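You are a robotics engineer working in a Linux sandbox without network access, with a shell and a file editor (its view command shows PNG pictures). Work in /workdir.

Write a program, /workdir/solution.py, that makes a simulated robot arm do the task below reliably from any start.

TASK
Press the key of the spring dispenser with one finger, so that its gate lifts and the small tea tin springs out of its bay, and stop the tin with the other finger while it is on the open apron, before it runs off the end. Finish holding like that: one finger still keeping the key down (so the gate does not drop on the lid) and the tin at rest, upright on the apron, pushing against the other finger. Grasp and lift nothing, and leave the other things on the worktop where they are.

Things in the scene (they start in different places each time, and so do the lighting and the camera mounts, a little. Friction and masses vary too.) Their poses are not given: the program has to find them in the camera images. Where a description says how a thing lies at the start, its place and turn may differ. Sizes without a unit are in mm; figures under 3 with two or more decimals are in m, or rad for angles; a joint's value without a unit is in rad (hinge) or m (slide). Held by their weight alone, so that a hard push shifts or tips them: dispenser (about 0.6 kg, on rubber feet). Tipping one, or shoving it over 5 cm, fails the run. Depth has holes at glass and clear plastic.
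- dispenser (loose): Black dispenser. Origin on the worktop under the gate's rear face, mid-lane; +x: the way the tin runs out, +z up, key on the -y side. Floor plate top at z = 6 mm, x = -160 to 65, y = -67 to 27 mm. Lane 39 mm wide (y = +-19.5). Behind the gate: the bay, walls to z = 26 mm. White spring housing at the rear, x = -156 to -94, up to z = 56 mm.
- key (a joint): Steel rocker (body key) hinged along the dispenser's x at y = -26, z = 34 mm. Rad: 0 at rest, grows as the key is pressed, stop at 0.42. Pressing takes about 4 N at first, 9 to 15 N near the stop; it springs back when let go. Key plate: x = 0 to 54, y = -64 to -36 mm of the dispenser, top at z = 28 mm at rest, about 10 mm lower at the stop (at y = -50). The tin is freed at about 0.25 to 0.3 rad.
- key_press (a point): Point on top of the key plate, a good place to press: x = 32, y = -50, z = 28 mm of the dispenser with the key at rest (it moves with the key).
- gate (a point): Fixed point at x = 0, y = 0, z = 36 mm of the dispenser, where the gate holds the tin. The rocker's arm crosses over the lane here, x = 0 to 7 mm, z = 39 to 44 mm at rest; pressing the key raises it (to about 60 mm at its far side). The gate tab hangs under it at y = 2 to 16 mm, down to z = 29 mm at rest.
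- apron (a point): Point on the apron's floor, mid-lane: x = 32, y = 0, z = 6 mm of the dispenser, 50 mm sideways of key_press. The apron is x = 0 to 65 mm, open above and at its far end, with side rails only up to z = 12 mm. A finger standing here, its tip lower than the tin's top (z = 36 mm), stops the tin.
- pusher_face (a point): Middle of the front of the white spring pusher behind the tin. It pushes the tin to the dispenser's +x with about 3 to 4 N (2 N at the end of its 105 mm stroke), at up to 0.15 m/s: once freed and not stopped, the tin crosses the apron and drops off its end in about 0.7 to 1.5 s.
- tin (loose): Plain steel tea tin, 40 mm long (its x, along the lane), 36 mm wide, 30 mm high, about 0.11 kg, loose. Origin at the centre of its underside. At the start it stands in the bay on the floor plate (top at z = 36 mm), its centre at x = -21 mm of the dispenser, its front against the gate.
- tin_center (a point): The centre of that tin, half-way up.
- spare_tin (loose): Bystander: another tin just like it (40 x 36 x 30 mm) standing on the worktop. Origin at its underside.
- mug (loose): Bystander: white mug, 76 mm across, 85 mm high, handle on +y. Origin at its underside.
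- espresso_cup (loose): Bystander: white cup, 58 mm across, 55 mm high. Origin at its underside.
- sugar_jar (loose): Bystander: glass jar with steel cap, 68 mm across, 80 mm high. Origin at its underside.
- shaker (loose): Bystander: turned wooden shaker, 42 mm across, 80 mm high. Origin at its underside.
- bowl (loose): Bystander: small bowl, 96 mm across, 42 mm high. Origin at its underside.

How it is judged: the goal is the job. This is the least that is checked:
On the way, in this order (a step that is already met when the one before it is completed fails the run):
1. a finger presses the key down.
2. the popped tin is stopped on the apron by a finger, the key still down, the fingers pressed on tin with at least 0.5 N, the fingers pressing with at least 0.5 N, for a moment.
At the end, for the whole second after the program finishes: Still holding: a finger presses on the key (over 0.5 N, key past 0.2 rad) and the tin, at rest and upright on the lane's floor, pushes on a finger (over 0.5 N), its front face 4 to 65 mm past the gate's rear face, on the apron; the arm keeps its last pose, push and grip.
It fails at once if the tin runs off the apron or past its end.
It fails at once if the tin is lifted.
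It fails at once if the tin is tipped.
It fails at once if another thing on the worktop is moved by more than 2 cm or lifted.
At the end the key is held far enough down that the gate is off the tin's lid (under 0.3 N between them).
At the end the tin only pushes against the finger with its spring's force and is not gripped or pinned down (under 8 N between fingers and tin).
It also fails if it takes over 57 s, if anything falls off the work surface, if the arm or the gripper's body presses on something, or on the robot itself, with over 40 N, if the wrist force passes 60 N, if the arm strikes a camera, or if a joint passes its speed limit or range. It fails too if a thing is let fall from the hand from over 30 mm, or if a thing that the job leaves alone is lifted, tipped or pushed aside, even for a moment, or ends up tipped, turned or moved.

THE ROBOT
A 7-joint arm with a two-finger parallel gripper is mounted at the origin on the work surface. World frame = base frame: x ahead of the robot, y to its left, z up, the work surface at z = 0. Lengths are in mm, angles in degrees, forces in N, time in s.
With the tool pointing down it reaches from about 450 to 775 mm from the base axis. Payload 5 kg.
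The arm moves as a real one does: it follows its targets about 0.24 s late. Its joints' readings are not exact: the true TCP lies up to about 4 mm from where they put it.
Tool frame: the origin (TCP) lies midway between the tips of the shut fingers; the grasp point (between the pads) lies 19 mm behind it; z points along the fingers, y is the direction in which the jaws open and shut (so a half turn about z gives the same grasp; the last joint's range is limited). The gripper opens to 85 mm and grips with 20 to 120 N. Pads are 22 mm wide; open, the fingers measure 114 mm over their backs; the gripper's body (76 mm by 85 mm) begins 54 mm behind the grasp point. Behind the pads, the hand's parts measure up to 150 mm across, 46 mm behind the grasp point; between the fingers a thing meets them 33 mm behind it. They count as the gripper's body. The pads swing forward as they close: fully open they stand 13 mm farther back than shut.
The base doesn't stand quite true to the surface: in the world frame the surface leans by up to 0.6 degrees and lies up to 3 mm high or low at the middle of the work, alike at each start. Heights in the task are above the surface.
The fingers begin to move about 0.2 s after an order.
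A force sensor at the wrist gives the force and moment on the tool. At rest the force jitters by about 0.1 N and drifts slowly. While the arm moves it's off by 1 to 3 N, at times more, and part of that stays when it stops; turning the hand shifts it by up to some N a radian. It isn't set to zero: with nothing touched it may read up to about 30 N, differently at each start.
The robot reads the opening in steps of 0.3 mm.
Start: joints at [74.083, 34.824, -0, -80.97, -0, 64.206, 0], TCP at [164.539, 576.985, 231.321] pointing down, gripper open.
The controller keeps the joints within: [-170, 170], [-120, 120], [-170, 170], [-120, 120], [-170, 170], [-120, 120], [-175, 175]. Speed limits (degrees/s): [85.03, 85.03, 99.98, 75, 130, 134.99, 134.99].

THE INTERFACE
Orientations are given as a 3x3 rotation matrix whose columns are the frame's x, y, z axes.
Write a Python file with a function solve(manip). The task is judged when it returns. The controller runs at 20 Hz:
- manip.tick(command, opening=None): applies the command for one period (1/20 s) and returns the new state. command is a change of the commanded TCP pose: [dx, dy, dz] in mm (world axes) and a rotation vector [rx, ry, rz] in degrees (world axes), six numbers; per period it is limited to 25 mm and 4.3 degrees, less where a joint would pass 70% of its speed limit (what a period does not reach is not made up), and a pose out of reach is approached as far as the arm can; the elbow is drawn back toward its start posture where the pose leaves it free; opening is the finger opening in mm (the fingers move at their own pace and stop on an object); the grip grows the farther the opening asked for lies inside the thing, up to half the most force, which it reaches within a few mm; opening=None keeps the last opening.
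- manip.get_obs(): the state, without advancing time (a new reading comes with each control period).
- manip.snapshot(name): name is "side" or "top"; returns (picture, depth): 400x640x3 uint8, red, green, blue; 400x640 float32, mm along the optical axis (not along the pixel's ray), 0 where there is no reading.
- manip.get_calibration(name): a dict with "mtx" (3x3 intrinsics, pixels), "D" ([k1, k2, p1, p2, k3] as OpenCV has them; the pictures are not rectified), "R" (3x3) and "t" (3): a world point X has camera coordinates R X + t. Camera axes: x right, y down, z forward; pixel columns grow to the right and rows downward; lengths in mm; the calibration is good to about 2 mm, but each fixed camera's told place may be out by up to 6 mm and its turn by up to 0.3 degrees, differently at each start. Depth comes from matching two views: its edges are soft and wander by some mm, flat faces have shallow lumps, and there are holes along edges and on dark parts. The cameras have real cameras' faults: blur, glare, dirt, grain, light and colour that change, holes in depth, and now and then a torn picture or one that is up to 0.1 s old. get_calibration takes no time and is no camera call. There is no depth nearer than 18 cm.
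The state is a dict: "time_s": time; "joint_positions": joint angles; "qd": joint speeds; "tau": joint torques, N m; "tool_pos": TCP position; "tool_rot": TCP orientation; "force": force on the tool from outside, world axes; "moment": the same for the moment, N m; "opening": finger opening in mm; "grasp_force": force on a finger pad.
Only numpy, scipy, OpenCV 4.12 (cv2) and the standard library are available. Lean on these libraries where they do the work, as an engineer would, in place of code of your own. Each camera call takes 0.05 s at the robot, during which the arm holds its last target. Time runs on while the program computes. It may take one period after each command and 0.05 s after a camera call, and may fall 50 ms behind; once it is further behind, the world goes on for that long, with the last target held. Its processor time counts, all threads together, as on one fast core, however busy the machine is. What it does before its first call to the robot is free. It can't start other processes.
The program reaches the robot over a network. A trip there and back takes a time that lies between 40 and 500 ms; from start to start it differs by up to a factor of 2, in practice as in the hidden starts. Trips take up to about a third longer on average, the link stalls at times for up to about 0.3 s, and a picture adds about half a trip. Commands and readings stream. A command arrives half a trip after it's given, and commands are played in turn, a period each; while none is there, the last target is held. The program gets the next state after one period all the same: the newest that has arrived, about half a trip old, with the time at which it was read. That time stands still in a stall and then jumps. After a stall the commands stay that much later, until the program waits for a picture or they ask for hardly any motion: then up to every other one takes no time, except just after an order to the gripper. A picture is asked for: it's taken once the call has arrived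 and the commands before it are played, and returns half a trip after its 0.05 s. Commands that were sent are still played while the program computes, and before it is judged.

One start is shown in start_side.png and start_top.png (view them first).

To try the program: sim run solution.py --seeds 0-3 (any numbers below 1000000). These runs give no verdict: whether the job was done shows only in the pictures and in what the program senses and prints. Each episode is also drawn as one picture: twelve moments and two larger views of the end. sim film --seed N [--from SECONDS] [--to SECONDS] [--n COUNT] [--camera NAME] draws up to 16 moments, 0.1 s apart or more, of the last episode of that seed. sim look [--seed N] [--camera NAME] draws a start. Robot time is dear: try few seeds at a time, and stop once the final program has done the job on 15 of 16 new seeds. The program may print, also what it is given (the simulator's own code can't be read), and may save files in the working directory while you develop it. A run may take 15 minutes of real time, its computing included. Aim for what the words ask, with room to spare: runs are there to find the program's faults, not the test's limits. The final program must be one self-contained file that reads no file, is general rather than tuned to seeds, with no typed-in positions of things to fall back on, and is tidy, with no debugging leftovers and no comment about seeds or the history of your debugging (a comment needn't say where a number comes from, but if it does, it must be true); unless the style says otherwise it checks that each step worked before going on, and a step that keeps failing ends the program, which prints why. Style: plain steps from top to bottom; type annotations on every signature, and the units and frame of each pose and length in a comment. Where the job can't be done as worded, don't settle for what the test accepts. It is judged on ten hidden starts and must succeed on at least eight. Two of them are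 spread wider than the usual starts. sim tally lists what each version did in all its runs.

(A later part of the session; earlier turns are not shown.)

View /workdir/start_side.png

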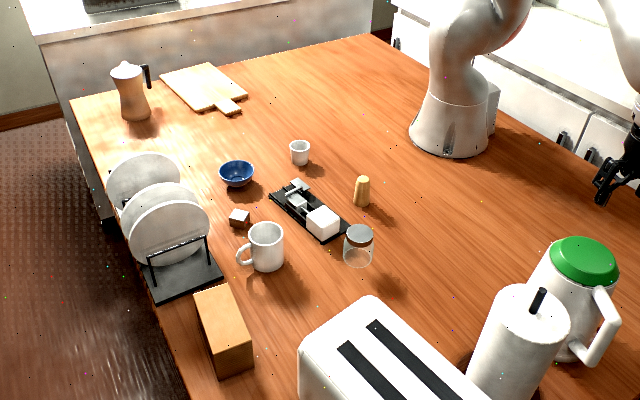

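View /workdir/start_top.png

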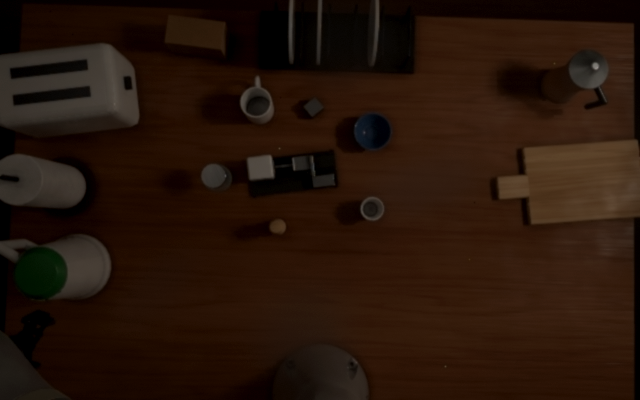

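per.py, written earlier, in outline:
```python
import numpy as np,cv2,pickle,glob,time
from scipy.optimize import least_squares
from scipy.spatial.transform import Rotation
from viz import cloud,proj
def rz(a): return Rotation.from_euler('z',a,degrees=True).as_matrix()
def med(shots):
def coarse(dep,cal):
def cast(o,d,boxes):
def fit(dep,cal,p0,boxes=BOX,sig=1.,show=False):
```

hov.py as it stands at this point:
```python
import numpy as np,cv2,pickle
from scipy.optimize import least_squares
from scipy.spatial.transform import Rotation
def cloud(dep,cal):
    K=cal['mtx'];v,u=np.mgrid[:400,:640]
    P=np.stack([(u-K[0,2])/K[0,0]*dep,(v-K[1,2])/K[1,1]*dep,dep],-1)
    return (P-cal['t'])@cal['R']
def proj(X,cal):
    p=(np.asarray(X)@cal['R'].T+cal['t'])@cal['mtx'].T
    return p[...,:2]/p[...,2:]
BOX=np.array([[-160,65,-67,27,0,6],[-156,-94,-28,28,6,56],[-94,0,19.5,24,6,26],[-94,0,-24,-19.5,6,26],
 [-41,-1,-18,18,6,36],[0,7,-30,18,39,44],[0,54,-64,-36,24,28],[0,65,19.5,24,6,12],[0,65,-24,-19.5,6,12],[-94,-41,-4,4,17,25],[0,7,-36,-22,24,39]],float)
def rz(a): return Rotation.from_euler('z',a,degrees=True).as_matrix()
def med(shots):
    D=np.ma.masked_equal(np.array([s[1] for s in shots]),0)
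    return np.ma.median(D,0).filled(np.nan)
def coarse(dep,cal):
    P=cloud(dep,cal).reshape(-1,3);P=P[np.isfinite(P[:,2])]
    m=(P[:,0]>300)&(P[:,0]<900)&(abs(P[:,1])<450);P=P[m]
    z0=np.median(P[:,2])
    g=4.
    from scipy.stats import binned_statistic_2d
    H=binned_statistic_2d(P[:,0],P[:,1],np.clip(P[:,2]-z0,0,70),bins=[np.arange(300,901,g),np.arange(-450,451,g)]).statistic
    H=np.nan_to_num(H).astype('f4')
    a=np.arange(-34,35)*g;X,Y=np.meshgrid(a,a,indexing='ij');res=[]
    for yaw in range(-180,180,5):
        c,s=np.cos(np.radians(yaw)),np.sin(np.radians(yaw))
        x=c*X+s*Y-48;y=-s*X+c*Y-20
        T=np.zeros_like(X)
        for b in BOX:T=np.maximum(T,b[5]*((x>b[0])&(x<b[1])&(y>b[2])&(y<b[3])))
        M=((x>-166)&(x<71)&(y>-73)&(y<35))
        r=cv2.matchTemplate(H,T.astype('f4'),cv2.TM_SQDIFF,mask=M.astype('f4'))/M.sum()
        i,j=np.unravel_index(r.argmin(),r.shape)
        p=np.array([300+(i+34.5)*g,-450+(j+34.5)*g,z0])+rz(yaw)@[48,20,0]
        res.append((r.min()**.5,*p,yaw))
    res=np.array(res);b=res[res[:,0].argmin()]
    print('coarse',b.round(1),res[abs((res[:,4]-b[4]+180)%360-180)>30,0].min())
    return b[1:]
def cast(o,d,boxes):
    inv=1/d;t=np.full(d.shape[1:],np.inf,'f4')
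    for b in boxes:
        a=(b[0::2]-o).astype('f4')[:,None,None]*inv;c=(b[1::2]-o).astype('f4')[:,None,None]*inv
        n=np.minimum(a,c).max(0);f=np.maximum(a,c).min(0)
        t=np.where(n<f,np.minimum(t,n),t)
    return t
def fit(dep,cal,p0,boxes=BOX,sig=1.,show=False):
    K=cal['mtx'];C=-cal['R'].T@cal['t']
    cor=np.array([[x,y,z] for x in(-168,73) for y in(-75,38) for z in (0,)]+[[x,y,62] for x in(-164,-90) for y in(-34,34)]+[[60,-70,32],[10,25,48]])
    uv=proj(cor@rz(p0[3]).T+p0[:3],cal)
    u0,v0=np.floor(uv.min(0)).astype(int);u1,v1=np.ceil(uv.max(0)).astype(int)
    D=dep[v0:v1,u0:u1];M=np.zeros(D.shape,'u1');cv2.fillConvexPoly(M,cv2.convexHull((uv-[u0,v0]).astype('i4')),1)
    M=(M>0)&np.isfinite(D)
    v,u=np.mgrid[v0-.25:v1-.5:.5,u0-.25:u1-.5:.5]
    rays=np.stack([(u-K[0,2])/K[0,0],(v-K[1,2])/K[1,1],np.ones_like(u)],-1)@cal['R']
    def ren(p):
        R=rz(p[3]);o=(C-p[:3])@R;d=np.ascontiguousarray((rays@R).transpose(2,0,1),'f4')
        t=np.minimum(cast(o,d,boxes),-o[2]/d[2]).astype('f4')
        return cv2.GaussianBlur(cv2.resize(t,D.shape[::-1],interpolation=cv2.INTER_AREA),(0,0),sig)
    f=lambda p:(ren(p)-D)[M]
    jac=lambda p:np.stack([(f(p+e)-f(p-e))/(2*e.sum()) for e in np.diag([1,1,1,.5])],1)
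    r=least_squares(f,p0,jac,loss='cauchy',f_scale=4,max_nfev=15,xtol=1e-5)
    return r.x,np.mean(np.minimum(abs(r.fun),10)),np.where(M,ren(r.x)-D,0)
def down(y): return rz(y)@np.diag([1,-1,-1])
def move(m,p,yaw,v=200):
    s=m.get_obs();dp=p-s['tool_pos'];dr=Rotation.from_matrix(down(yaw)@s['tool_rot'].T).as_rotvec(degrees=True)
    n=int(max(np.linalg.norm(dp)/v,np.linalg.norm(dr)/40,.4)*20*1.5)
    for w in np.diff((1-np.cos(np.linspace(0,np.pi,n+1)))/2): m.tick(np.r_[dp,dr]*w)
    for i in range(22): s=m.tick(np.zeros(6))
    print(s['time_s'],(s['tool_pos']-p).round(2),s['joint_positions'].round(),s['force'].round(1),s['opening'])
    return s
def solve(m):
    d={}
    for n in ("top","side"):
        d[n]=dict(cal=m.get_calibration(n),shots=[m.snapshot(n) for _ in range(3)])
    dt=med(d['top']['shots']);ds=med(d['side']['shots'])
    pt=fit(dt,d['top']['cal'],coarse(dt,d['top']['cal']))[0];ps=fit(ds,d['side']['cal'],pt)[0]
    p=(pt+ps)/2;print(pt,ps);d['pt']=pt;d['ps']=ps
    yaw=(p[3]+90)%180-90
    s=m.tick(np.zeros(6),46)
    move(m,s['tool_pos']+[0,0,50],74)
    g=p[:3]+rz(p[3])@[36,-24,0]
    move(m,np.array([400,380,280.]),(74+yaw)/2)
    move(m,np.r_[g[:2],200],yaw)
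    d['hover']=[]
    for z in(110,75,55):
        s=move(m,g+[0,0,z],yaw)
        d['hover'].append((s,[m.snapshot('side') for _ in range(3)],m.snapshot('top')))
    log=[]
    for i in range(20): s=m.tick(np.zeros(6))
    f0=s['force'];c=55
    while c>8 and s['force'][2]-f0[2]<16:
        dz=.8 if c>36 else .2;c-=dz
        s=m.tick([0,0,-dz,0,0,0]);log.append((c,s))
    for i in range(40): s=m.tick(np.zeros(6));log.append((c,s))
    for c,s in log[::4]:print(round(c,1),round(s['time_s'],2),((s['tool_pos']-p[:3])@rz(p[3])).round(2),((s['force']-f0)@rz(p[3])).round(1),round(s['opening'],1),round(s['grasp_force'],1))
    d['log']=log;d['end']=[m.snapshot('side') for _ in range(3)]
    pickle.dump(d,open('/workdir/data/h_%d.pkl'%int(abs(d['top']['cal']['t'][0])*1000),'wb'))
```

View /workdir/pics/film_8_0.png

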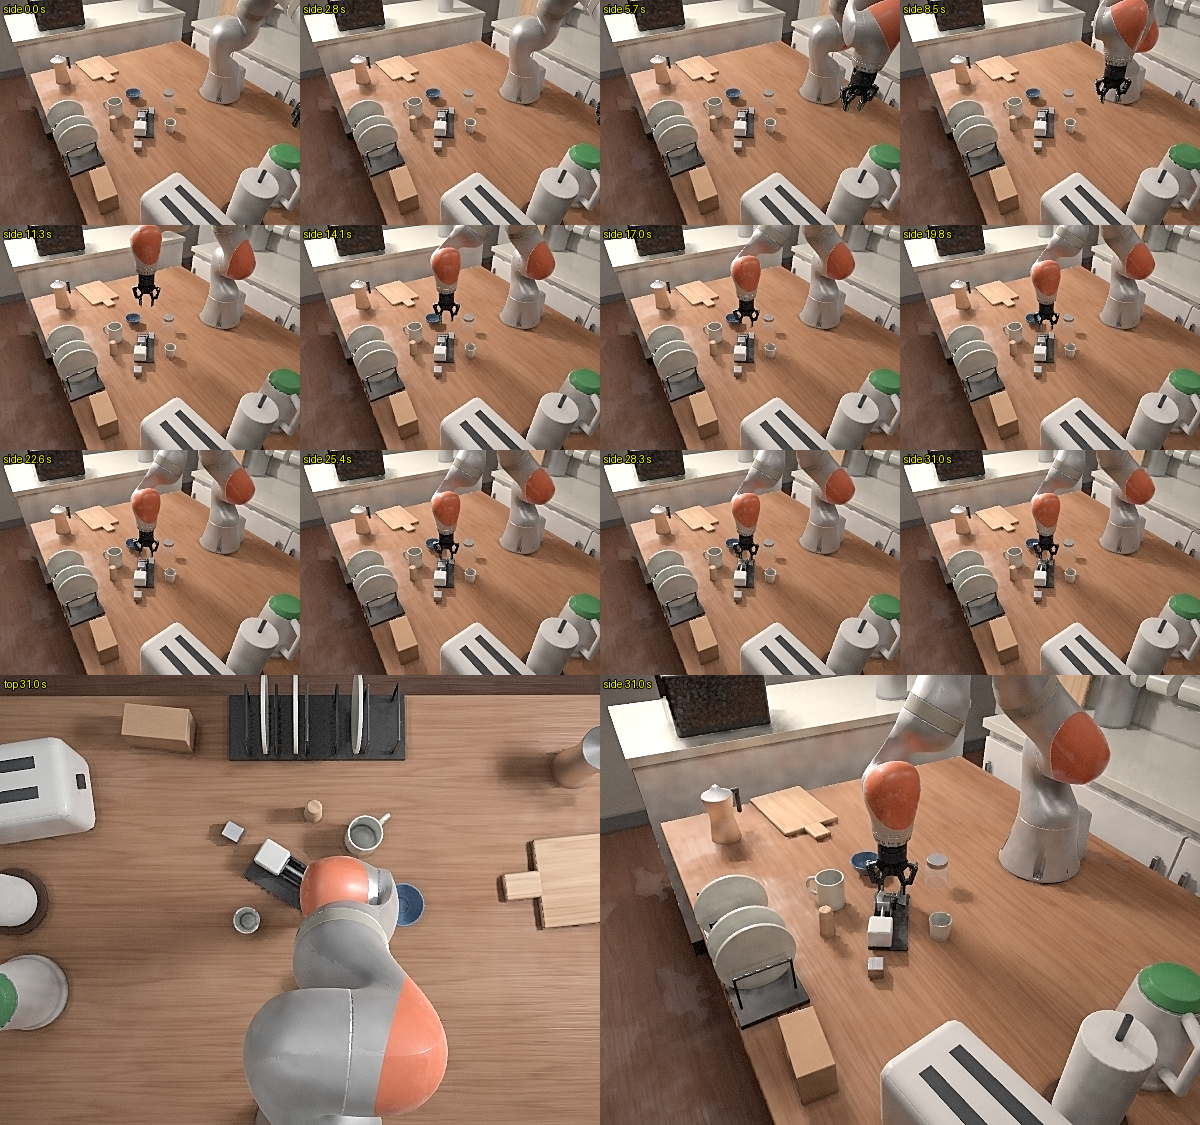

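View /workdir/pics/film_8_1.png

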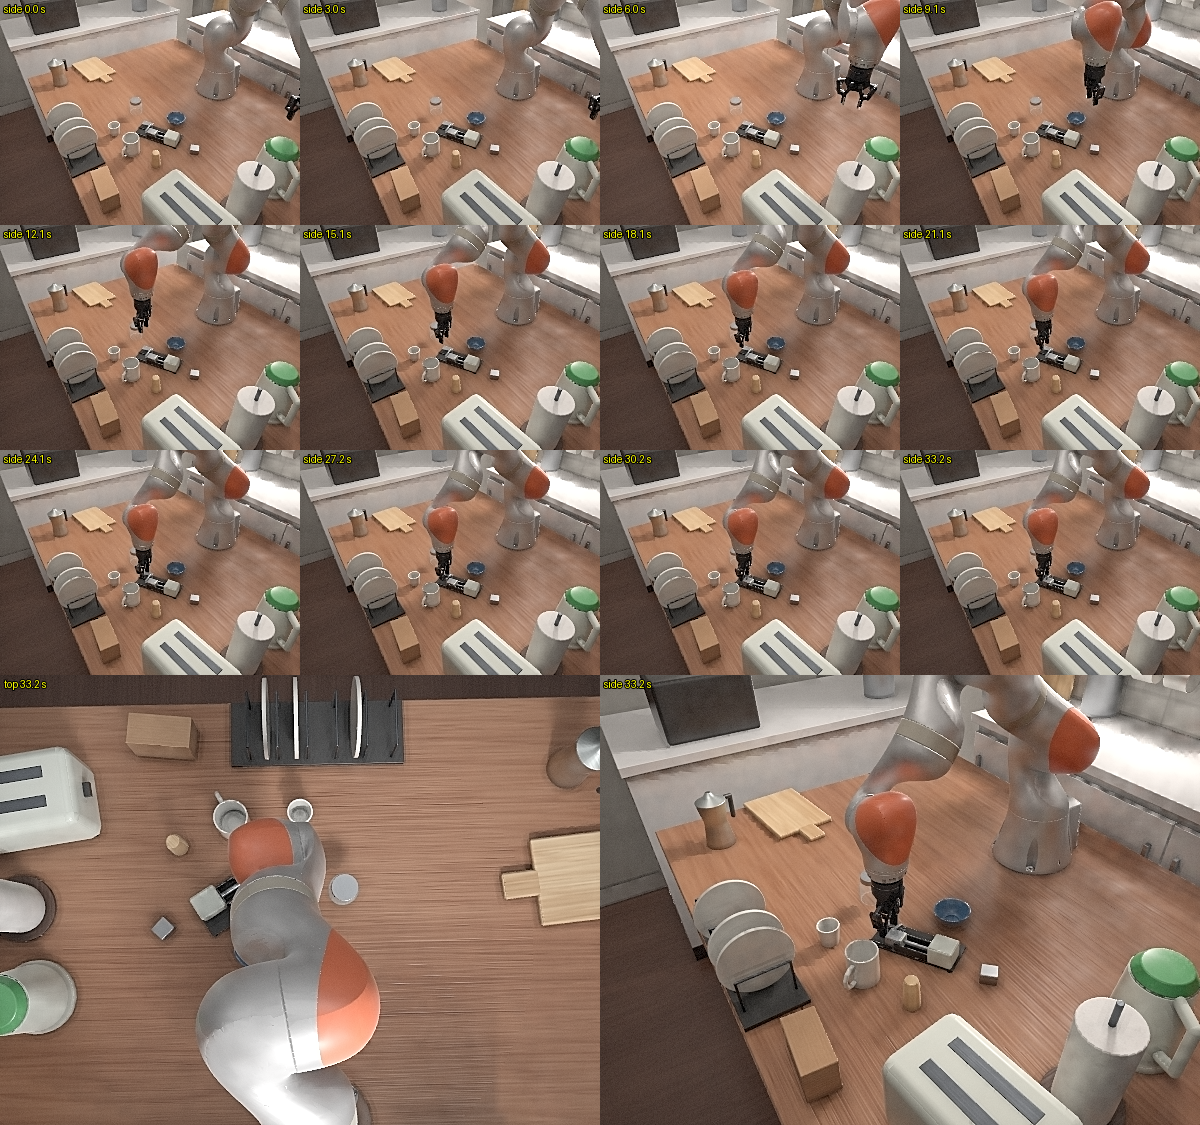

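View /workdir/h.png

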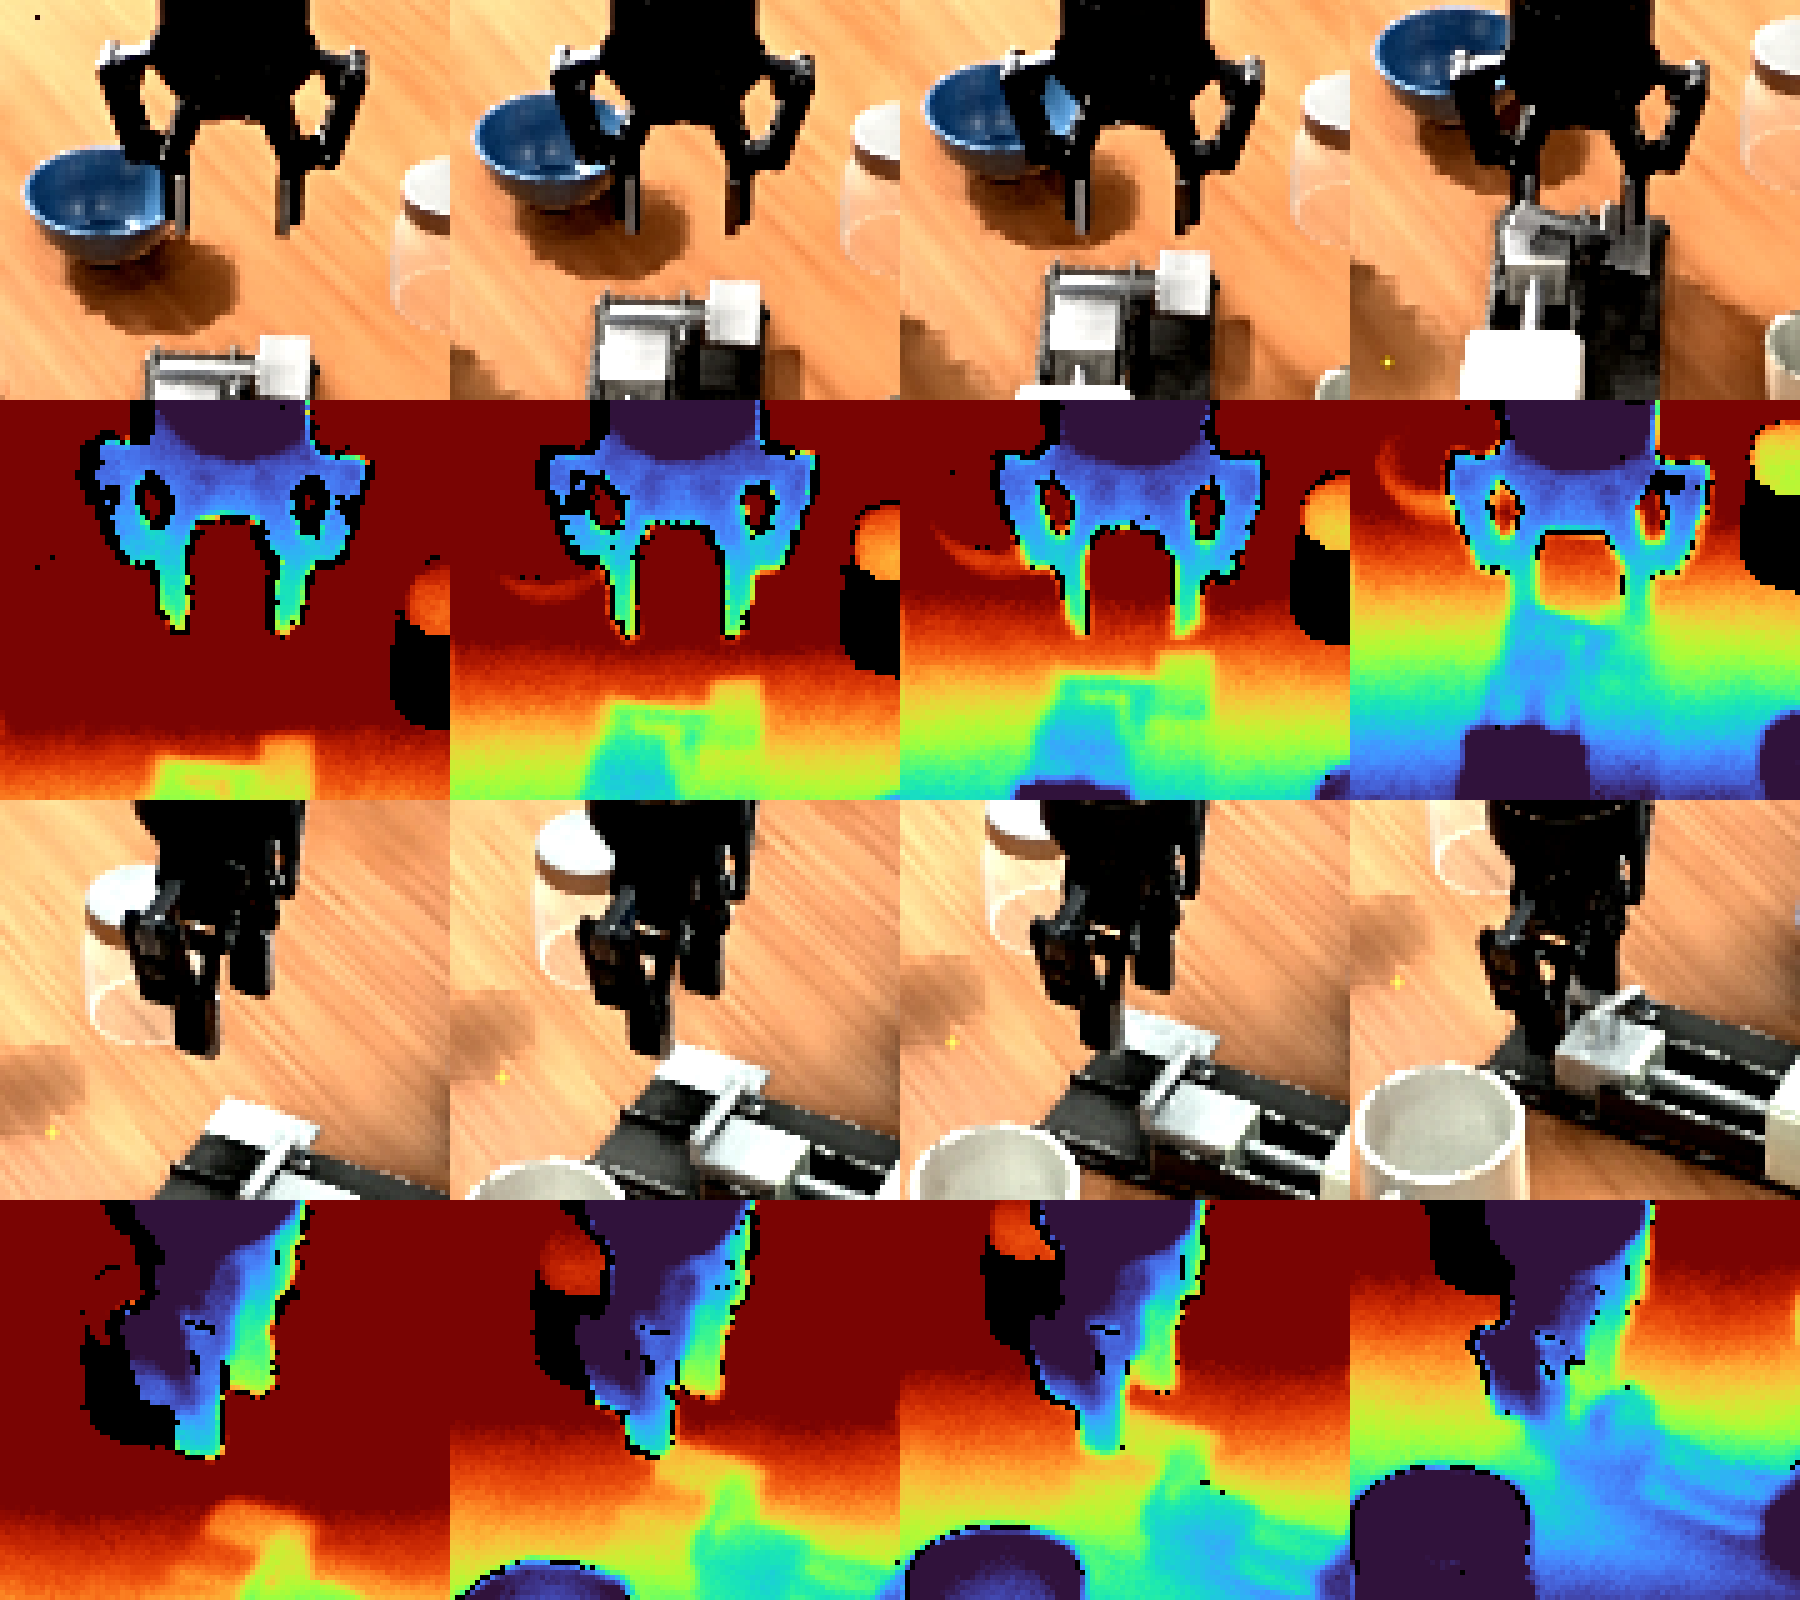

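```bash
cd /workdir; cat > hf.py <<'E'
from per import *
np.set_printoptions(suppress=True,linewidth=150)
can=np.full((700,1800,3),255,'u1')
for k,f in enumerate(sorted(glob.glob('data/h_*.pkl'))):
    d=pickle.load(open(f,'rb'));cal=d['side']['cal'];bg=med(d['side']['shots'])
    for s,sh,_ in d['hover']:
        D=med(sh);m=cv2.erode((np.nan_to_num(bg,nan=2000)-D>40).astype('u1'),np.ones((2,2)))>0
        m=np.nan_to_num(bg,nan=2000)-D>40
        P=(cloud(D,cal)[m]-s['tool_pos'])@s['tool_rot']
        P=P[(abs(P[:,:2])<90).all(1)&(P[:,2]>-150)&(P[:,2]<20)]
        for p in P:
            c=tuple(int(x) for x in cv2.applyColorMap(np.array([[np.clip(abs(p[1])*3.5,0,255)]],'u1'),cv2.COLORMAP_TURBO)[0,0])
            cv2.circle(can,(int(k*900+300+p[1]*4),int(620+p[2]*4)),1,c,-1)
            cv2.circle(can,(int(k*900+720+p[0]*4),int(620+p[2]*4)),1,c,-1)
    L=d['log'];R=L[0][1]['tool_rot'];F=np.array([s['force'] for c,s in L]);M=np.array([s['moment'] for c,s in L])
    R=rz(d['pt'][3]);F=(F-F[20:50].mean(0))@R;M=(M-M[20:50].mean(0))@R
    for i in range(40,len(L),5):print(round(L[i][0],1),F[i].round(1),M[i].round(3),((F[i,0]-M[i,2]/.026)/2).round(1))
for z in range(0,160,20):cv2.line(can,(0,620-4*z),(1800,620-4*z),(200,200,200))
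for x0 in(300,720,1200,1620):
    for y in range(-60,61,20):cv2.line(can,(x0+4*y,0),(x0+4*y,700),(200,200,200) if y else (0,0,0))
cv2.imwrite('h.png',can)
E
python hf.py
```

View /workdir/h.png

```text
32.4 [ 0.1  0.1 -0. ] [-0.005 -0.006 -0.004] 0.1
31.4 [-0.2 -0.  -0. ] [-0.003 -0.001  0.005] -0.2
30.4 [-0.   0.2  0. ] [-0.003 -0.005 -0.002] 0.0
29.4 [-0.  -0.3 -0.3] [ 0.    -0.004  0.009] -0.2
28.4 [ 0.   0.1 -0.4] [ 0.002 -0.006 -0.001] 0.0
27.4 [0.3 0.2 0.2] [ 0.009  0.003 -0.   ] 0.2
26.4 [ 0.3 -0.1 -0.2] [-0.01  -0.    -0.001] 0.2
25.4 [-0.   0.3 -0.3] [-0.    -0.005  0.005] -0.1
24.4 [0.3 0.2 1.5] [-0.075 -0.005 -0.008] 0.3
23.4 [0.5 0.8 5.3] [-0.004 -0.129  0.02 ] -0.1
22.4 [0.8 2.2 7.5] [ 0.272 -0.175  0.015] 0.1
21.4 [1.3 3.5 9. ] [ 0.585 -0.243  0.023] 0.2
20.4 [ 1.6  5.4 10.8] [ 0.893 -0.312  0.027] 0.3
19.4 [ 1.9  7.  12.9] [ 1.257 -0.404  0.038] 0.2
18.4 [ 2.2  8.7 14.4] [ 1.562 -0.419  0.032] 0.5
18.2 [ 3.6  9.3 19.3] [ 1.72  -0.705 -0.086] 3.5
18.2 [ 4.1 11.  22.8] [ 2.029 -0.849 -0.124] 4.5
18.2 [ 4.2 10.2 23.4] [ 1.886 -0.831 -0.126] 4.5
18.2 [ 4.1 10.1 24. ] [ 1.864 -0.844 -0.126] 4.5
18.2 [ 4.7 10.2 23.7] [ 1.864 -0.838 -0.129] 4.8
18.2 [ 4.2 10.  23.4] [ 1.866 -0.832 -0.127] 4.5
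18.2 [ 4.3  9.7 24. ] [ 1.882 -0.842 -0.13 ] 4.7
18.2 [ 4.5 10.1 23.8] [ 1.877 -0.834 -0.125] 4.7
32.4 [ 0.  -0.   0.1] [ 0.005 -0.004  0.003] -0.0
31.4 [ 0.3 -0.1 -0. ] [ 0.001 -0.005 -0.007] 0.3
30.4 [-0.   0.  -0.2] [-0.003 -0.002 -0.001] 0.0
29.4 [ 0.2 -0.1 -0.2] [-0.003  0.001  0.005] 0.0
28.4 [-0.1 -0.2 -0.2] [-0.002  0.003  0.005] -0.2
27.4 [0.3 0.2 0.1] [ 0.004 -0.007 -0.002] 0.2
26.4 [0.4 0.3 0.1] [-0.002 -0.005  0.002] 0.2
25.4 [ 0.2 -0.2 -0.1] [ 0.002 -0.002  0.008] -0.1
24.4 [-0.1  0.1  0.1] [-0.003 -0.003  0.   ] -0.1
23.4 [-0.3 -0.   4. ] [-0.107  0.097 -0.017] 0.2
22.4 [-0.6  1.3  4.7] [ 0.144  0.162 -0.011] -0.1
21.4 [-0.7  2.5  5.7] [ 0.396  0.231 -0.017] -0.0
20.4 [-1.5  3.9  6.8] [ 0.685  0.303 -0.033] -0.1
19.4 [-1.6  4.6  8.4] [ 0.918  0.365 -0.044] 0.1
18.4 [-2.1  6.3  9.5] [ 1.154  0.436 -0.048] -0.1
17.4 [-0.2  3.3  6.4] [ 0.612  0.059 -0.01 ] 0.1
16.4 [-0.3  4.9 12.7] [ 0.871  0.132 -0.145] 2.6
15.4 [ 0.5  5.1 12.9] [ 0.93  -0.059 -0.119] 2.6
14.4 [ 1.2  5.2 13.6] [ 0.92  -0.192 -0.108] 2.7
13.4 [ 1.8  5.4 14.2] [ 0.906 -0.264 -0.103] 2.9
12.4 [ 2.3  4.9 15.1] [ 0.86  -0.35  -0.099] 3.1
11.6 [ 1.9  4.  20. ] [ 0.551 -0.308 -0.102] 2.9
11.6 [ 0.   2.3 33.8] [-0.137  0.055 -0.151] 2.9
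11.6 [-1.   0.7 43.2] [-0.646  0.283 -0.184] 3.1
11.6 [-1.2  0.6 45.3] [-0.755  0.337 -0.187] 3.0
11.6 [-1.3  0.6 45.8] [-0.778  0.351 -0.197] 3.1
11.6 [-1.3  0.2 45.9] [-0.779  0.362 -0.192] 3.1
11.6 [-1.2  0.5 45.8] [-0.784  0.359 -0.191] 3.1
11.6 [-1.4  0.6 45.7] [-0.776  0.365 -0.193] 3.0
```

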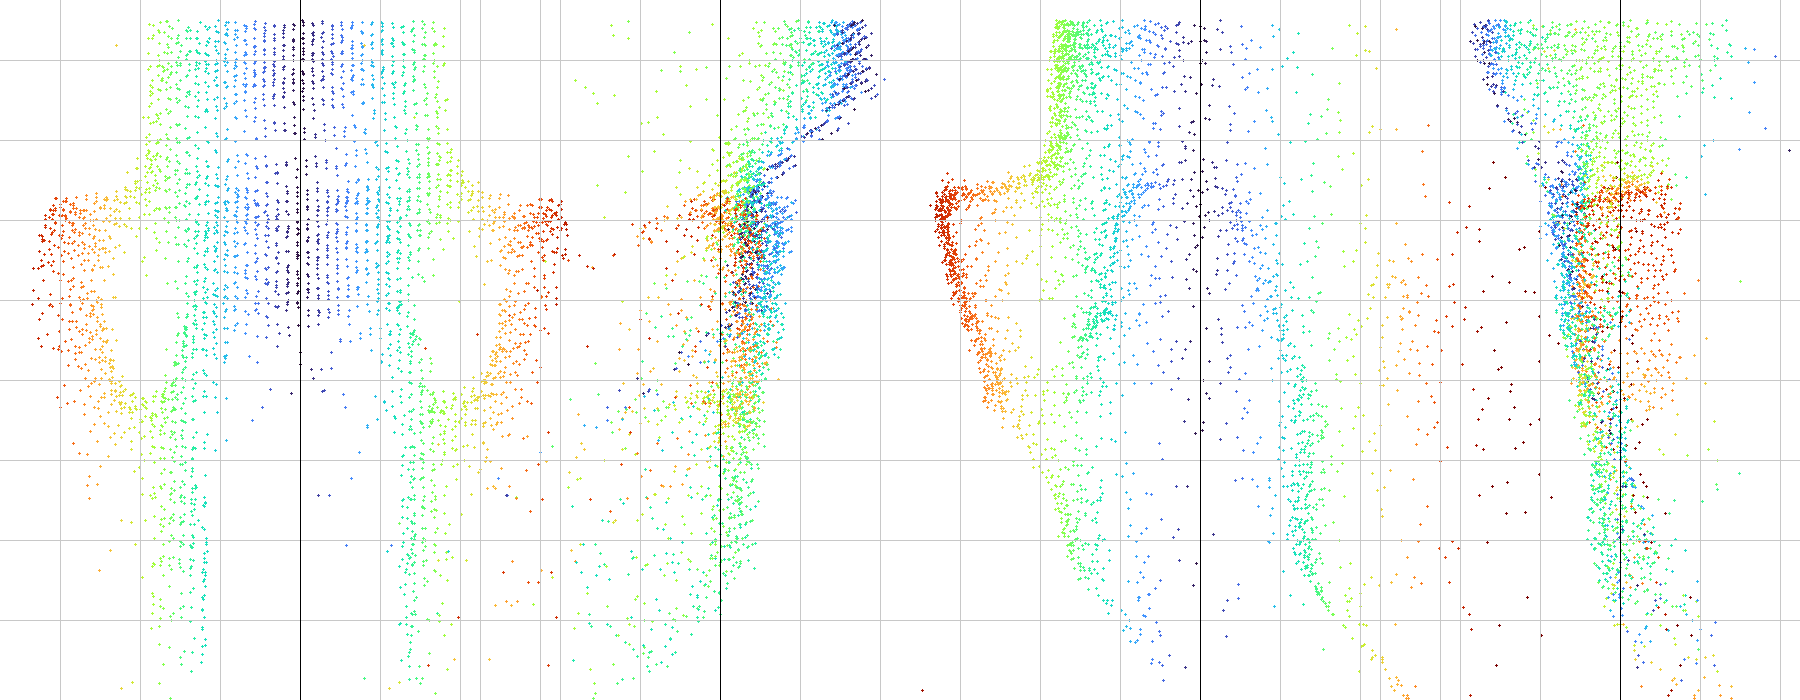

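```bash
cd /workdir; python - <<'E'
s=open('hov.py').read()
s=s[:s.index("    yaw=(p[3]+90)")]+'''
    s=m.tick(np.zeros(6),44)
    move(m,s['tool_pos']+[0,0,50],74)
    g=p[:3]+rz(p[3])@[36,-28,0]
    cal=d['side']['cal'];C=-cal['R'].T@cal['t'];view=np.degrees(np.arctan2(*(C-g)[1::-1]))
    move(m,np.array([400,380,280.]),90,300)
    move(m,np.r_[g[:2],200],view+60,300)
    d['hover']=[]
    for a in(60,25,0,-45,-90,-135,-180):
        s=move(m,g+[0,0,105],view+a)
        d['hover'].append((s,[m.snapshot('side') for _ in range(3)]))
    pickle.dump(d,open('/workdir/data/g_%d.pkl'%int(abs(d['top']['cal']['t'][0])*1000),'wb'))
'''
open('hov2.py','w').write(s)
E
sim run hov2.py --seeds 2-3
```

```text
seed 2: ran (39.54 s, 0.53 s of it while the program computed)
  peaks (forces smoothed over 0.04 s; joint_speed as a share of its limit): {'wrist_N': 1.21, 'joint_speed': 0.44}
  printed:
    coarse [   8.5  571.8   48.     3.  -115. ] 12.918921211962664
    [ 567.9998298    46.77124319    2.65299852 -116.86325749] [ 568.76873828   49.80737708   -6.68860214 -117.03019348]
    4.8833 [ 0.    0.   -0.03] [ 74.  32.  -0. -78.   0.  70.   0.] [ -0.2  -3.5 -13.4] 43.924
    7.4667 [-0.03  0.03  0.03] [ 45.  26.  -2. -87.   1.  67. -47.] [ -0.5  -3.2 -13.3] 43.924
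    10.4917 [ 0.02 -0.    0.01] [   4.   29.   -1.  -97.    1.   55. -119.] [ -0.5  -3.  -13.7] 43.924
    12.275 [ 0.01 -0.03  0.06] [   4.   37.   -1. -100.    1.   43. -119.] [ -0.3  -3.  -13.3] 43.924
    16.1333 [-0.  0. -0.] [   8.   37.   -6. -100.    5.   43.  -87.] [ -0.3  -3.3 -13.4] 43.924
    19.5083 [-0.  0. -0.] [   9.   38.   -8. -100.    7.   43.  -63.] [ -0.5  -3.4 -13.5] 43.924
    23.75 [-0.01 -0.   -0.01] [  10.   38.  -10. -100.    9.   44.  -20.] [ -0.9  -4.1 -13. ] 43.924
    27.9083 [-0.01 -0.   -0.01] [  11.   38.  -11. -100.   10.   44.   24.] [ -1.8  -3.8 -12.8] 43.924
    32.05 [-0.01 -0.   -0.01] [  12.   38.  -12. -100.   11.   44.   68.] [ -2.1  -3.1 -13.7] 43.924
    36.4917 [-0.01 -0.   -0.01] [  12.   38.  -12. -100.   10.   44.  114.] [ -2.1  -2.4 -13.6] 43.924
seed 3: ran (35.45 s, 0.57 s of it while the program computed)
  peaks (forces smoothed over 0.04 s; joint_speed as a share of its limit): {'wrist_N': 1.21, 'joint_speed': 0.43}
  printed:
    coarse [  8.4 586.1  -6.1   1.6 -85. ] 13.945345150740565
    [ 5.85943247e+02 -7.12808340e+00  4.13944172e-01 -8.29992872e+01] [583.38855971  -2.29867936   1.32154314 -83.64928248]
    4.0917 [ 0.   -0.   -0.01] [ 74.  32.  -0. -78.   0.  70.   0.] [4.3 0.2 0.2] 43.924
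    6.7 [-0.01  0.01  0.01] [ 45.  26.  -2. -87.   1.  67. -47.] [4.1 0.1 0.6] 43.924
    10.0833 [0.01 0.01 0.  ] [  -4.   32.   -1.  -90.    1.   57. -131.] [3.6 0.1 0.1] 43.924
    11.8833 [ 0.01 -0.02  0.03] [  -4.   40.   -1.  -93.    1.   47. -131.] [3.8 0.2 0.3] 43.924
    15.25 [-0. -0. -0.] [ -0.  40.  -6. -93.   5.  47. -99.] [4.  0.2 0.3] 43.924
    18.2083 [-0.01 -0.   -0.01] [  0.  41.  -7. -93.   6.  47. -75.] [4.6 0.1 0.3] 43.924
    21.9 [-0.01 -0.   -0.01] [  2.  41.  -9. -93.   8.  47. -31.] [ 4.8 -0.7  0.1] 43.924
    25.6 [-0.01 -0.   -0.01] [  3.  41. -10. -93.   9.  47.  13.] [ 4.2 -1.   0.1] 43.924
    29.3667 [-0.01 -0.   -0.01] [  3.  41. -10. -93.   9.  47.  58.] [ 3.8 -1.3  0.2] 43.924
    33.0833 [-0.01 -0.   -0.01] [  3.  41. -10. -93.   9.  47. 103.] [ 3.4 -1.2  0.5] 43.924
seed 2 drawn, picture: /workdir/pics/film_10_2.png
seed 3 drawn, picture: /workdir/pics/film_10_3.png
2 run
```

```bash
cd /workdir; cat > hc.py <<'E'
from per import *
np.set_printoptions(suppress=True,linewidth=150,precision=1)
FL=np.diag([1,-1,-1])
# halfwidth x, y0,y1,h0,h1
H0=np.array([[11,22,30,2,20],[11,22,33,20,40],[12,22,48,42,56],[16,20,32,56,85],[9,42,56,56,80],[9,48,63,80,104],[9,36,50,94,107],[18,0,36,80,125]],float)
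def hb(H): return np.array([[-w,w,*sorted((s*a,s*b)),c,d] for w,a,b,c,d in H for s in(1,-1)])
class V:
  def __init__(s,st,dep,cal,top=100):
    K=cal['mtx'];s.C=-cal['R'].T@cal['t'];s.p=st['tool_pos'];s.R=st['tool_rot']@FL
    v=s.C-s.p;Rv=rz(np.degrees(np.arctan2(v[1],v[0])))
    cor=np.array([[0,y,z] for y in(-80,80) for z in(-25,top)])
    uv=proj(cor@Rv.T+s.p,cal);u0,v0=np.floor(uv.min(0)).astype(int);u1,v1=np.ceil(uv.max(0)).astype(int)
    D=dep[v0:v1,u0:u1];v,u=np.mgrid[v0-.25:v1-.5:.5,u0-.25:u1-.5:.5]
    rays=np.stack([(u-K[0,2])/K[0,0],(v-K[1,2])/K[1,1],np.ones_like(u)],-1)@cal['R']
    s.d=np.ascontiguousarray((rays@s.R).transpose(2,0,1),'f4')
    s.wall=((-55-(s.C-s.p)@Rv[:,0])/(rays@Rv[:,0])).astype('f4');s.sh=D.shape[::-1]
    s.w=cv2.resize(s.wall,s.sh,interpolation=cv2.INTER_AREA);s.D=np.fmin(D,s.w);s.Rv=Rv
  def res(s,off,B,sig=.7):
    t=np.minimum(cast((s.C-s.p-off)@s.R,s.d,B),s.wall).astype('f4')
    return cv2.GaussianBlur(cv2.resize(t,s.sh,interpolation=cv2.INTER_AREA),(0,0),sig)-s.D
def lsq(f,p,step=1,**k):
    jac=lambda p:np.stack([(f(p+e)-f(p-e))/(2*step) for e in np.eye(len(p))*step],1)
    return least_squares(f,p,jac,**{**dict(loss='soft_l1',f_scale=4,max_nfev=20),**k})
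def load():
  S=[]
  for f in sorted(glob.glob('data/g_*.pkl')):
    d=pickle.load(open(f,'rb'));S.append([V(s,med(sh),d['side']['cal']) for s,sh in d['hover']])
  return S
if __name__=='__main__':
  S=load()
  def rep(H):
    ims=[]
    for vs in S:
      row=[]
      for v in vs:
        r=lsq(lambda o:v.res(o,hb(H)).ravel(),np.zeros(3));print(r.x@v.Rv,np.abs(r.fun).mean())
        can=np.zeros((60,90));e=v.res(r.x,hb(H));can[:e.shape[0],:e.shape[1]]=e[:60,:90];row.append(can)
      ims.append(np.hstack(row));print()
    return np.vstack(ims)
  a=rep(H0)
  free=np.ones(H0.shape,bool);free[0,[0,1,3]]=0;free[1,[0,1]]=0;free[7,1]=0;free[7,4]=0
  def un(p):H=H0.copy();H[free]=p[6:];return H
  r=lsq(lambda p:np.concatenate([v.res(p[3*k:3*k+3],hb(un(p))).ravel() for k in(0,1) for v in S[k]]+[3*(p[6:]-H0[free])]),np.r_[np.zeros(6),H0[free]],max_nfev=15)
  print(un(r.x),r.x[:3]@S[0][0].Rv,r.x[3:6]@S[1][0].Rv)
  b=rep(un(r.x))
  cv2.imwrite('r.png',cv2.resize(cv2.applyColorMap(np.clip(np.vstack([a,b])*4+128,0,255).astype('u1'),cv2.COLORMAP_JET),None,fx=3,fy=3,interpolation=0))
E
time python hc.py
```

View /workdir/r.png

```text
[ 2.4 -5.2 -1.3] 6.5225253
[ 0.4 -4.6 -2.7] 7.9306197
[ 0.2 -5.3 -2.6] 8.849309
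[ 0.7 -3.7 -1.7] 6.2734704
[-0.1 -3.9 -0.8] 4.061707
[ 0.5 -4.4 -3.1] 6.253223
[-0.6 -4.7 -4.8] 9.374649

[-2.2 -0.2  7.1] 5.104677
[-3.8 -0.3  4.3] 5.613177
[-4.6  0.1  4.9] 7.0160556
[-3.9  0.4  5.3] 5.4580903
[-0.9 -0.1  7.4] 3.660048
[-3.4 -1.2  6.2] 5.8339705
[-3.8  0.   4.9] 7.1117225

[[ 11.   22.   30.9   2.   16.8]
 [ 11.   22.   33.2  10.9  46.4]
 [ 12.   21.8  51.3  44.   50.9]
 [ 16.2  16.8  28.6  57.   87.6]
 [ 12.   46.6  55.8  51.1  67.2]
 [ 11.1  48.4  63.9  71.2  96.3]
 [  4.5  27.8  47.6  89.2 106. ]
 [ 15.8   0.   28.8  73.7 125. ]] [ 2.9 -4.5  2.2] [-1.2 -0.2 10.3]
[ 3.1 -4.   1.9] 5.0834947
[ 2.2 -4.8  2.6] 6.395354
[ 3.6 -4.9  2.3] 5.761357
[ 1.7 -3.9  1.5] 5.346148
[ 3.3 -4.1  2.4] 3.0447972
[ 3.1 -4.3  2.5] 4.9046383
[ 3.8 -5.3  2.7] 5.8545628

[-2.   0.3  9.7] 4.094418
[-2.2 -0.3  9.3] 3.8274052
[-2.   0.  10.3] 4.6089096
[-2.6 -0.   8.4] 4.2753415
[ 0.9 -0.1  9.6] 3.0385437
[-0.2 -0.8 12.3] 4.651032
[-1.6 -0.3  9.9] 4.378697


real	0m13.447s
user	0m20.623s
sys	0m0.247s
```

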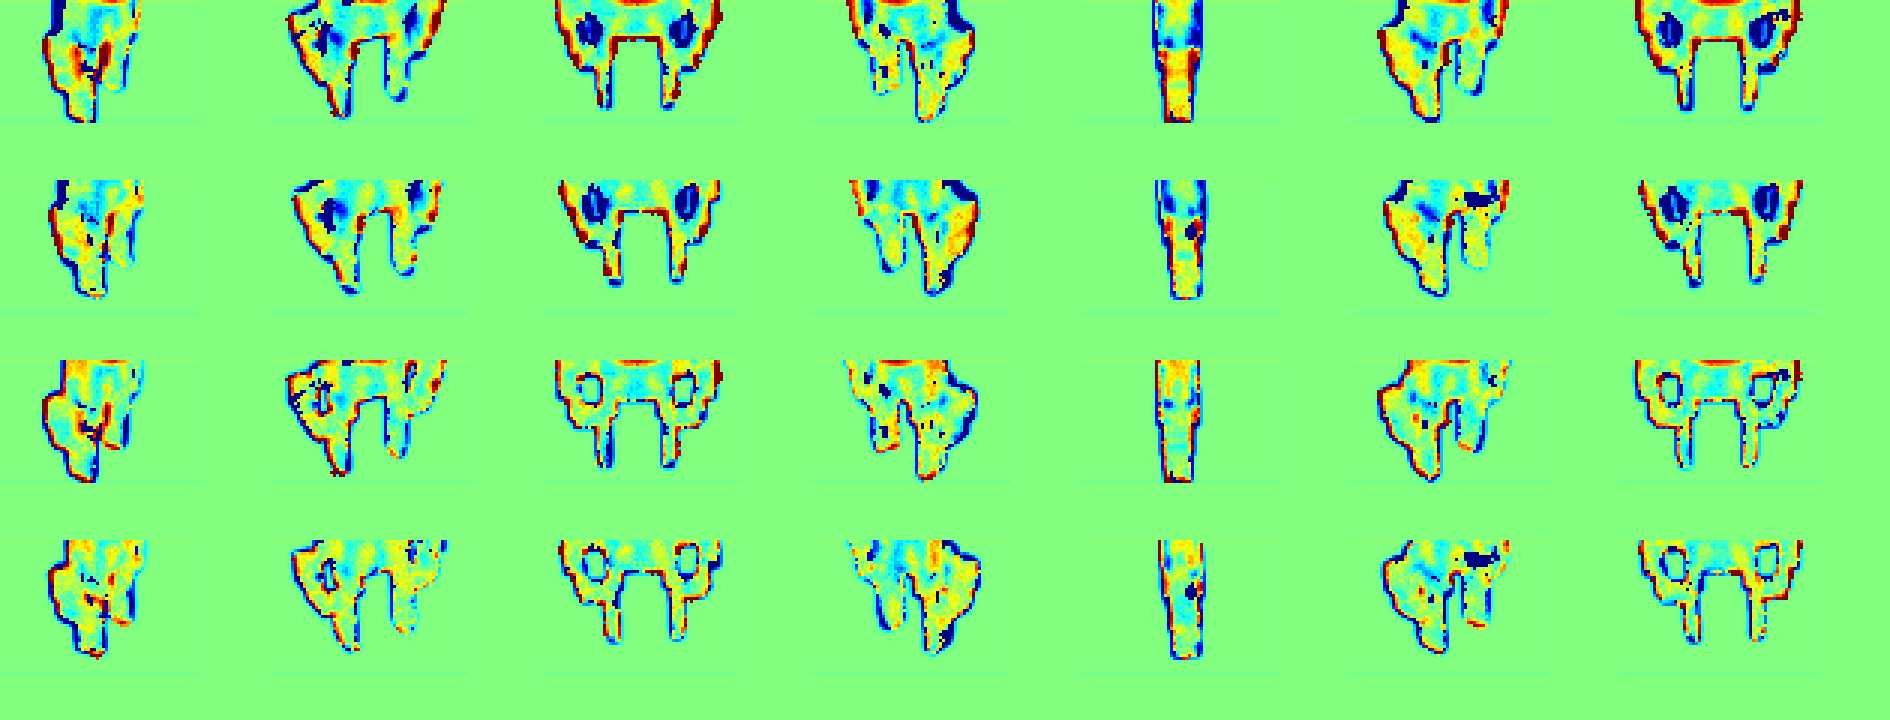

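```bash
cd /workdir; cat > hd.py <<'E'
from hc import *
import per
B=np.array([[-160,65,-67,27,0,6],[-156,-94,-28,28,6,52],[-152,-98,-24,24,52,56],[-94,0,19.5,25,6,26],[-94,0,-25,-19.5,6,26],
 [-41,-1,-18,18,6,36],[0,7,-34,18,39,44],[0,54,-64,-36,25,28],[0,65,19.5,25,6,12],[0,65,-25,-19.5,6,12],[-94,-41,-4,4,17,25],[0,7,-36,-22,25,39],[-10,0,-32,-20,6,39],[-46,-41,-16,16,8,32]],float)
for f in sorted(glob.glob('data/c_*.pkl')):
    d=pickle.load(open(f,'rb'));dt=med(d['top']['shots']);ds=med(d['side']['shots'])
    p=coarse(dt,d['top']['cal'])
    for b in(BOX,B):
        pt,e,_=fit(dt,d['top']['cal'],p,b);ps,e2,_=fit(ds,d['side']['cal'],pt,b);print(pt,ps,round(e,2),round(e2,2))
H1=np.array([[11,22,30,2,20],[11,22,33,12,46],[12,22,51,44,52],[16,17,29,56,88],[12,46,56,51,70],[11,48,64,70,98],[6,28,50,90,106],[16,0,29,74,125]],float)
for f,zc in zip(sorted(glob.glob('data/h_*.pkl')),(26.9,25.9)):
    d=pickle.load(open(f,'rb'));cal=d['side']['cal'];ps=fit(med(d['side']['shots']),cal,d['ps'],B)[0]
    zc+=(d['pt'][2]+d['ps'][2])/2
    print('dz needed',ps[2]+28-2-zc)
    for H in(H0,H1):
      H=H.copy();H[:7,1:3]+=1
      for sig in(.3,.7):
        for s,sh,_ in d['hover'][:2]:
          v=V(s,med(sh),cal);r=lsq(lambda o:v.res(o,hb(H),sig).ravel(),np.zeros(3));print(sig,r.x@v.Rv,r.x@rz(ps[3]),np.abs(r.fun).mean().round(2),(s['tool_pos']+r.x-ps[:3])@rz(ps[3]))
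E
python hd.py
```

```text
coarse [   8.5  571.8   48.     2.9 -115. ] 12.962491204036807
[ 567.7   46.8    2.6 -117. ] [ 568.7   50.    -6.5 -116.9] 2.21 2.6
[ 567.7   47.     2.6 -117.2] [ 568.2   49.2   -6.4 -117. ] 2.18 2.43
coarse [   8.7  535.3  -23.6   -1.7 -120. ] 12.779376389834939
[ 533.1  -23.9   -1.5 -121.9] [ 525.6  -25.7   -4.  -122.2] 2.3 2.6
[ 533.2  -23.6   -1.6 -121.7] [ 524.6  -26.5   -3.9 -122.3] 2.25 2.52
coarse [   8.4  536.9   12.5   -6.3 -105. ] 13.869733200882791
[ 538.9   13.    -6.5 -103.3] [ 541.    14.2   -2.8 -103.1] 2.29 3.79
[ 538.7   13.    -6.6 -103.4] [ 540.5   13.6   -2.8 -103.2] 2.36 3.74
coarse [  8.1 586.1  -6.1   1.6 -85. ] 14.035392273362582
[585.6  -7.1   0.4 -83.1] [583.5  -2.3   1.6 -83.6] 2.38 3.41
[585.5  -7.1   0.4 -83.3] [583.3  -2.6   1.9 -83.2] 2.44 3.29
coarse [   8.8  583.3  -11.6   -6.7 -120. ] 15.330886974257274
[ 583.8  -12.1   -7.  -117.8] [ 584.3  -17.3   -1.9 -117.3] 2.35 3.86
[ 583.9  -12.1   -6.9 -118. ] [ 584.2  -17.7   -2.  -117.3] 2.33 3.71
coarse [  8.8 559.3 136.4  -2.7 -60. ] 14.425393928329457
[560.9 134.6  -2.8 -58.4] [566.2 124.5  -1.5 -58.9] 2.23 2.97
[560.9 134.5  -2.9 -58.7] [566.2 124.7  -1.2 -58.2] 2.15 2.8
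dz needed -2.0594641506841143
0.3 [-6.8 -0.4 -2.2] [ 6.7  0.7 -2.2] 6.8 [ 39.2 -19.6 109. ]
0.3 [-8.1  0.2 -3.8] [ 8.1  0.3 -3.8] 7.36 [ 40.5 -20.1  72.4]
0.7 [-6.2 -0.5  0.7] [6.2 0.8 0.7] 6.91 [ 38.6 -19.5 111.9]
0.7 [-8.9 -0.1 -3.9] [ 8.8  0.6 -3.9] 7.32 [ 41.3 -19.7  72.3]
0.3 [-5.1  0.2  3.6] [5.1 0.1 3.6] 5.14 [ 37.5 -20.3 114.8]
0.3 [-2.5 -0.1  2.2] [2.5 0.2 2.2] 6.51 [ 34.9 -20.1  78.4]
0.7 [-5.2 -0.2  4.1] [5.2 0.5 4.1] 5.3 [ 37.7 -19.9 115.3]
0.7 [-3.3 -0.4  5. ] [3.2 0.6 5. ] 5.86 [ 35.7 -19.7  81.2]
dz needed 1.1379987241582619
0.3 [-4.5 -1.4  3.2] [ 3.4 -3.2  3.2] 5.04 [ 33.4 -27.2 112.2]
0.3 [-4.4 -1.9  4.5] [ 3.8 -2.9  4.5] 6.78 [ 33.8 -26.9  78.5]
0.7 [-4.5 -1.7  3.4] [ 3.6 -3.1  3.4] 5.17 [ 33.6 -27.1 112.4]
0.7 [-4.1 -2.1  4.2] [ 3.9 -2.5  4.2] 6.78 [ 33.8 -26.5  78.2]
0.3 [-3.5 -1.2  5. ] [ 2.8 -2.5  5. ] 3.55 [ 32.8 -26.5 114. ]
0.3 [-3.2 -1.1  6.6] [ 2.6 -2.3  6.6] 5.36 [ 32.5 -26.3  80.6]
0.7 [-3.  -1.3  6.1] [ 2.6 -2.   6.1] 3.9 [ 32.6 -26.  115.1]
0.7 [-3.4 -1.3  6.4] [ 2.9 -2.3  6.4] 5.51 [ 32.8 -26.3  80.4]
```

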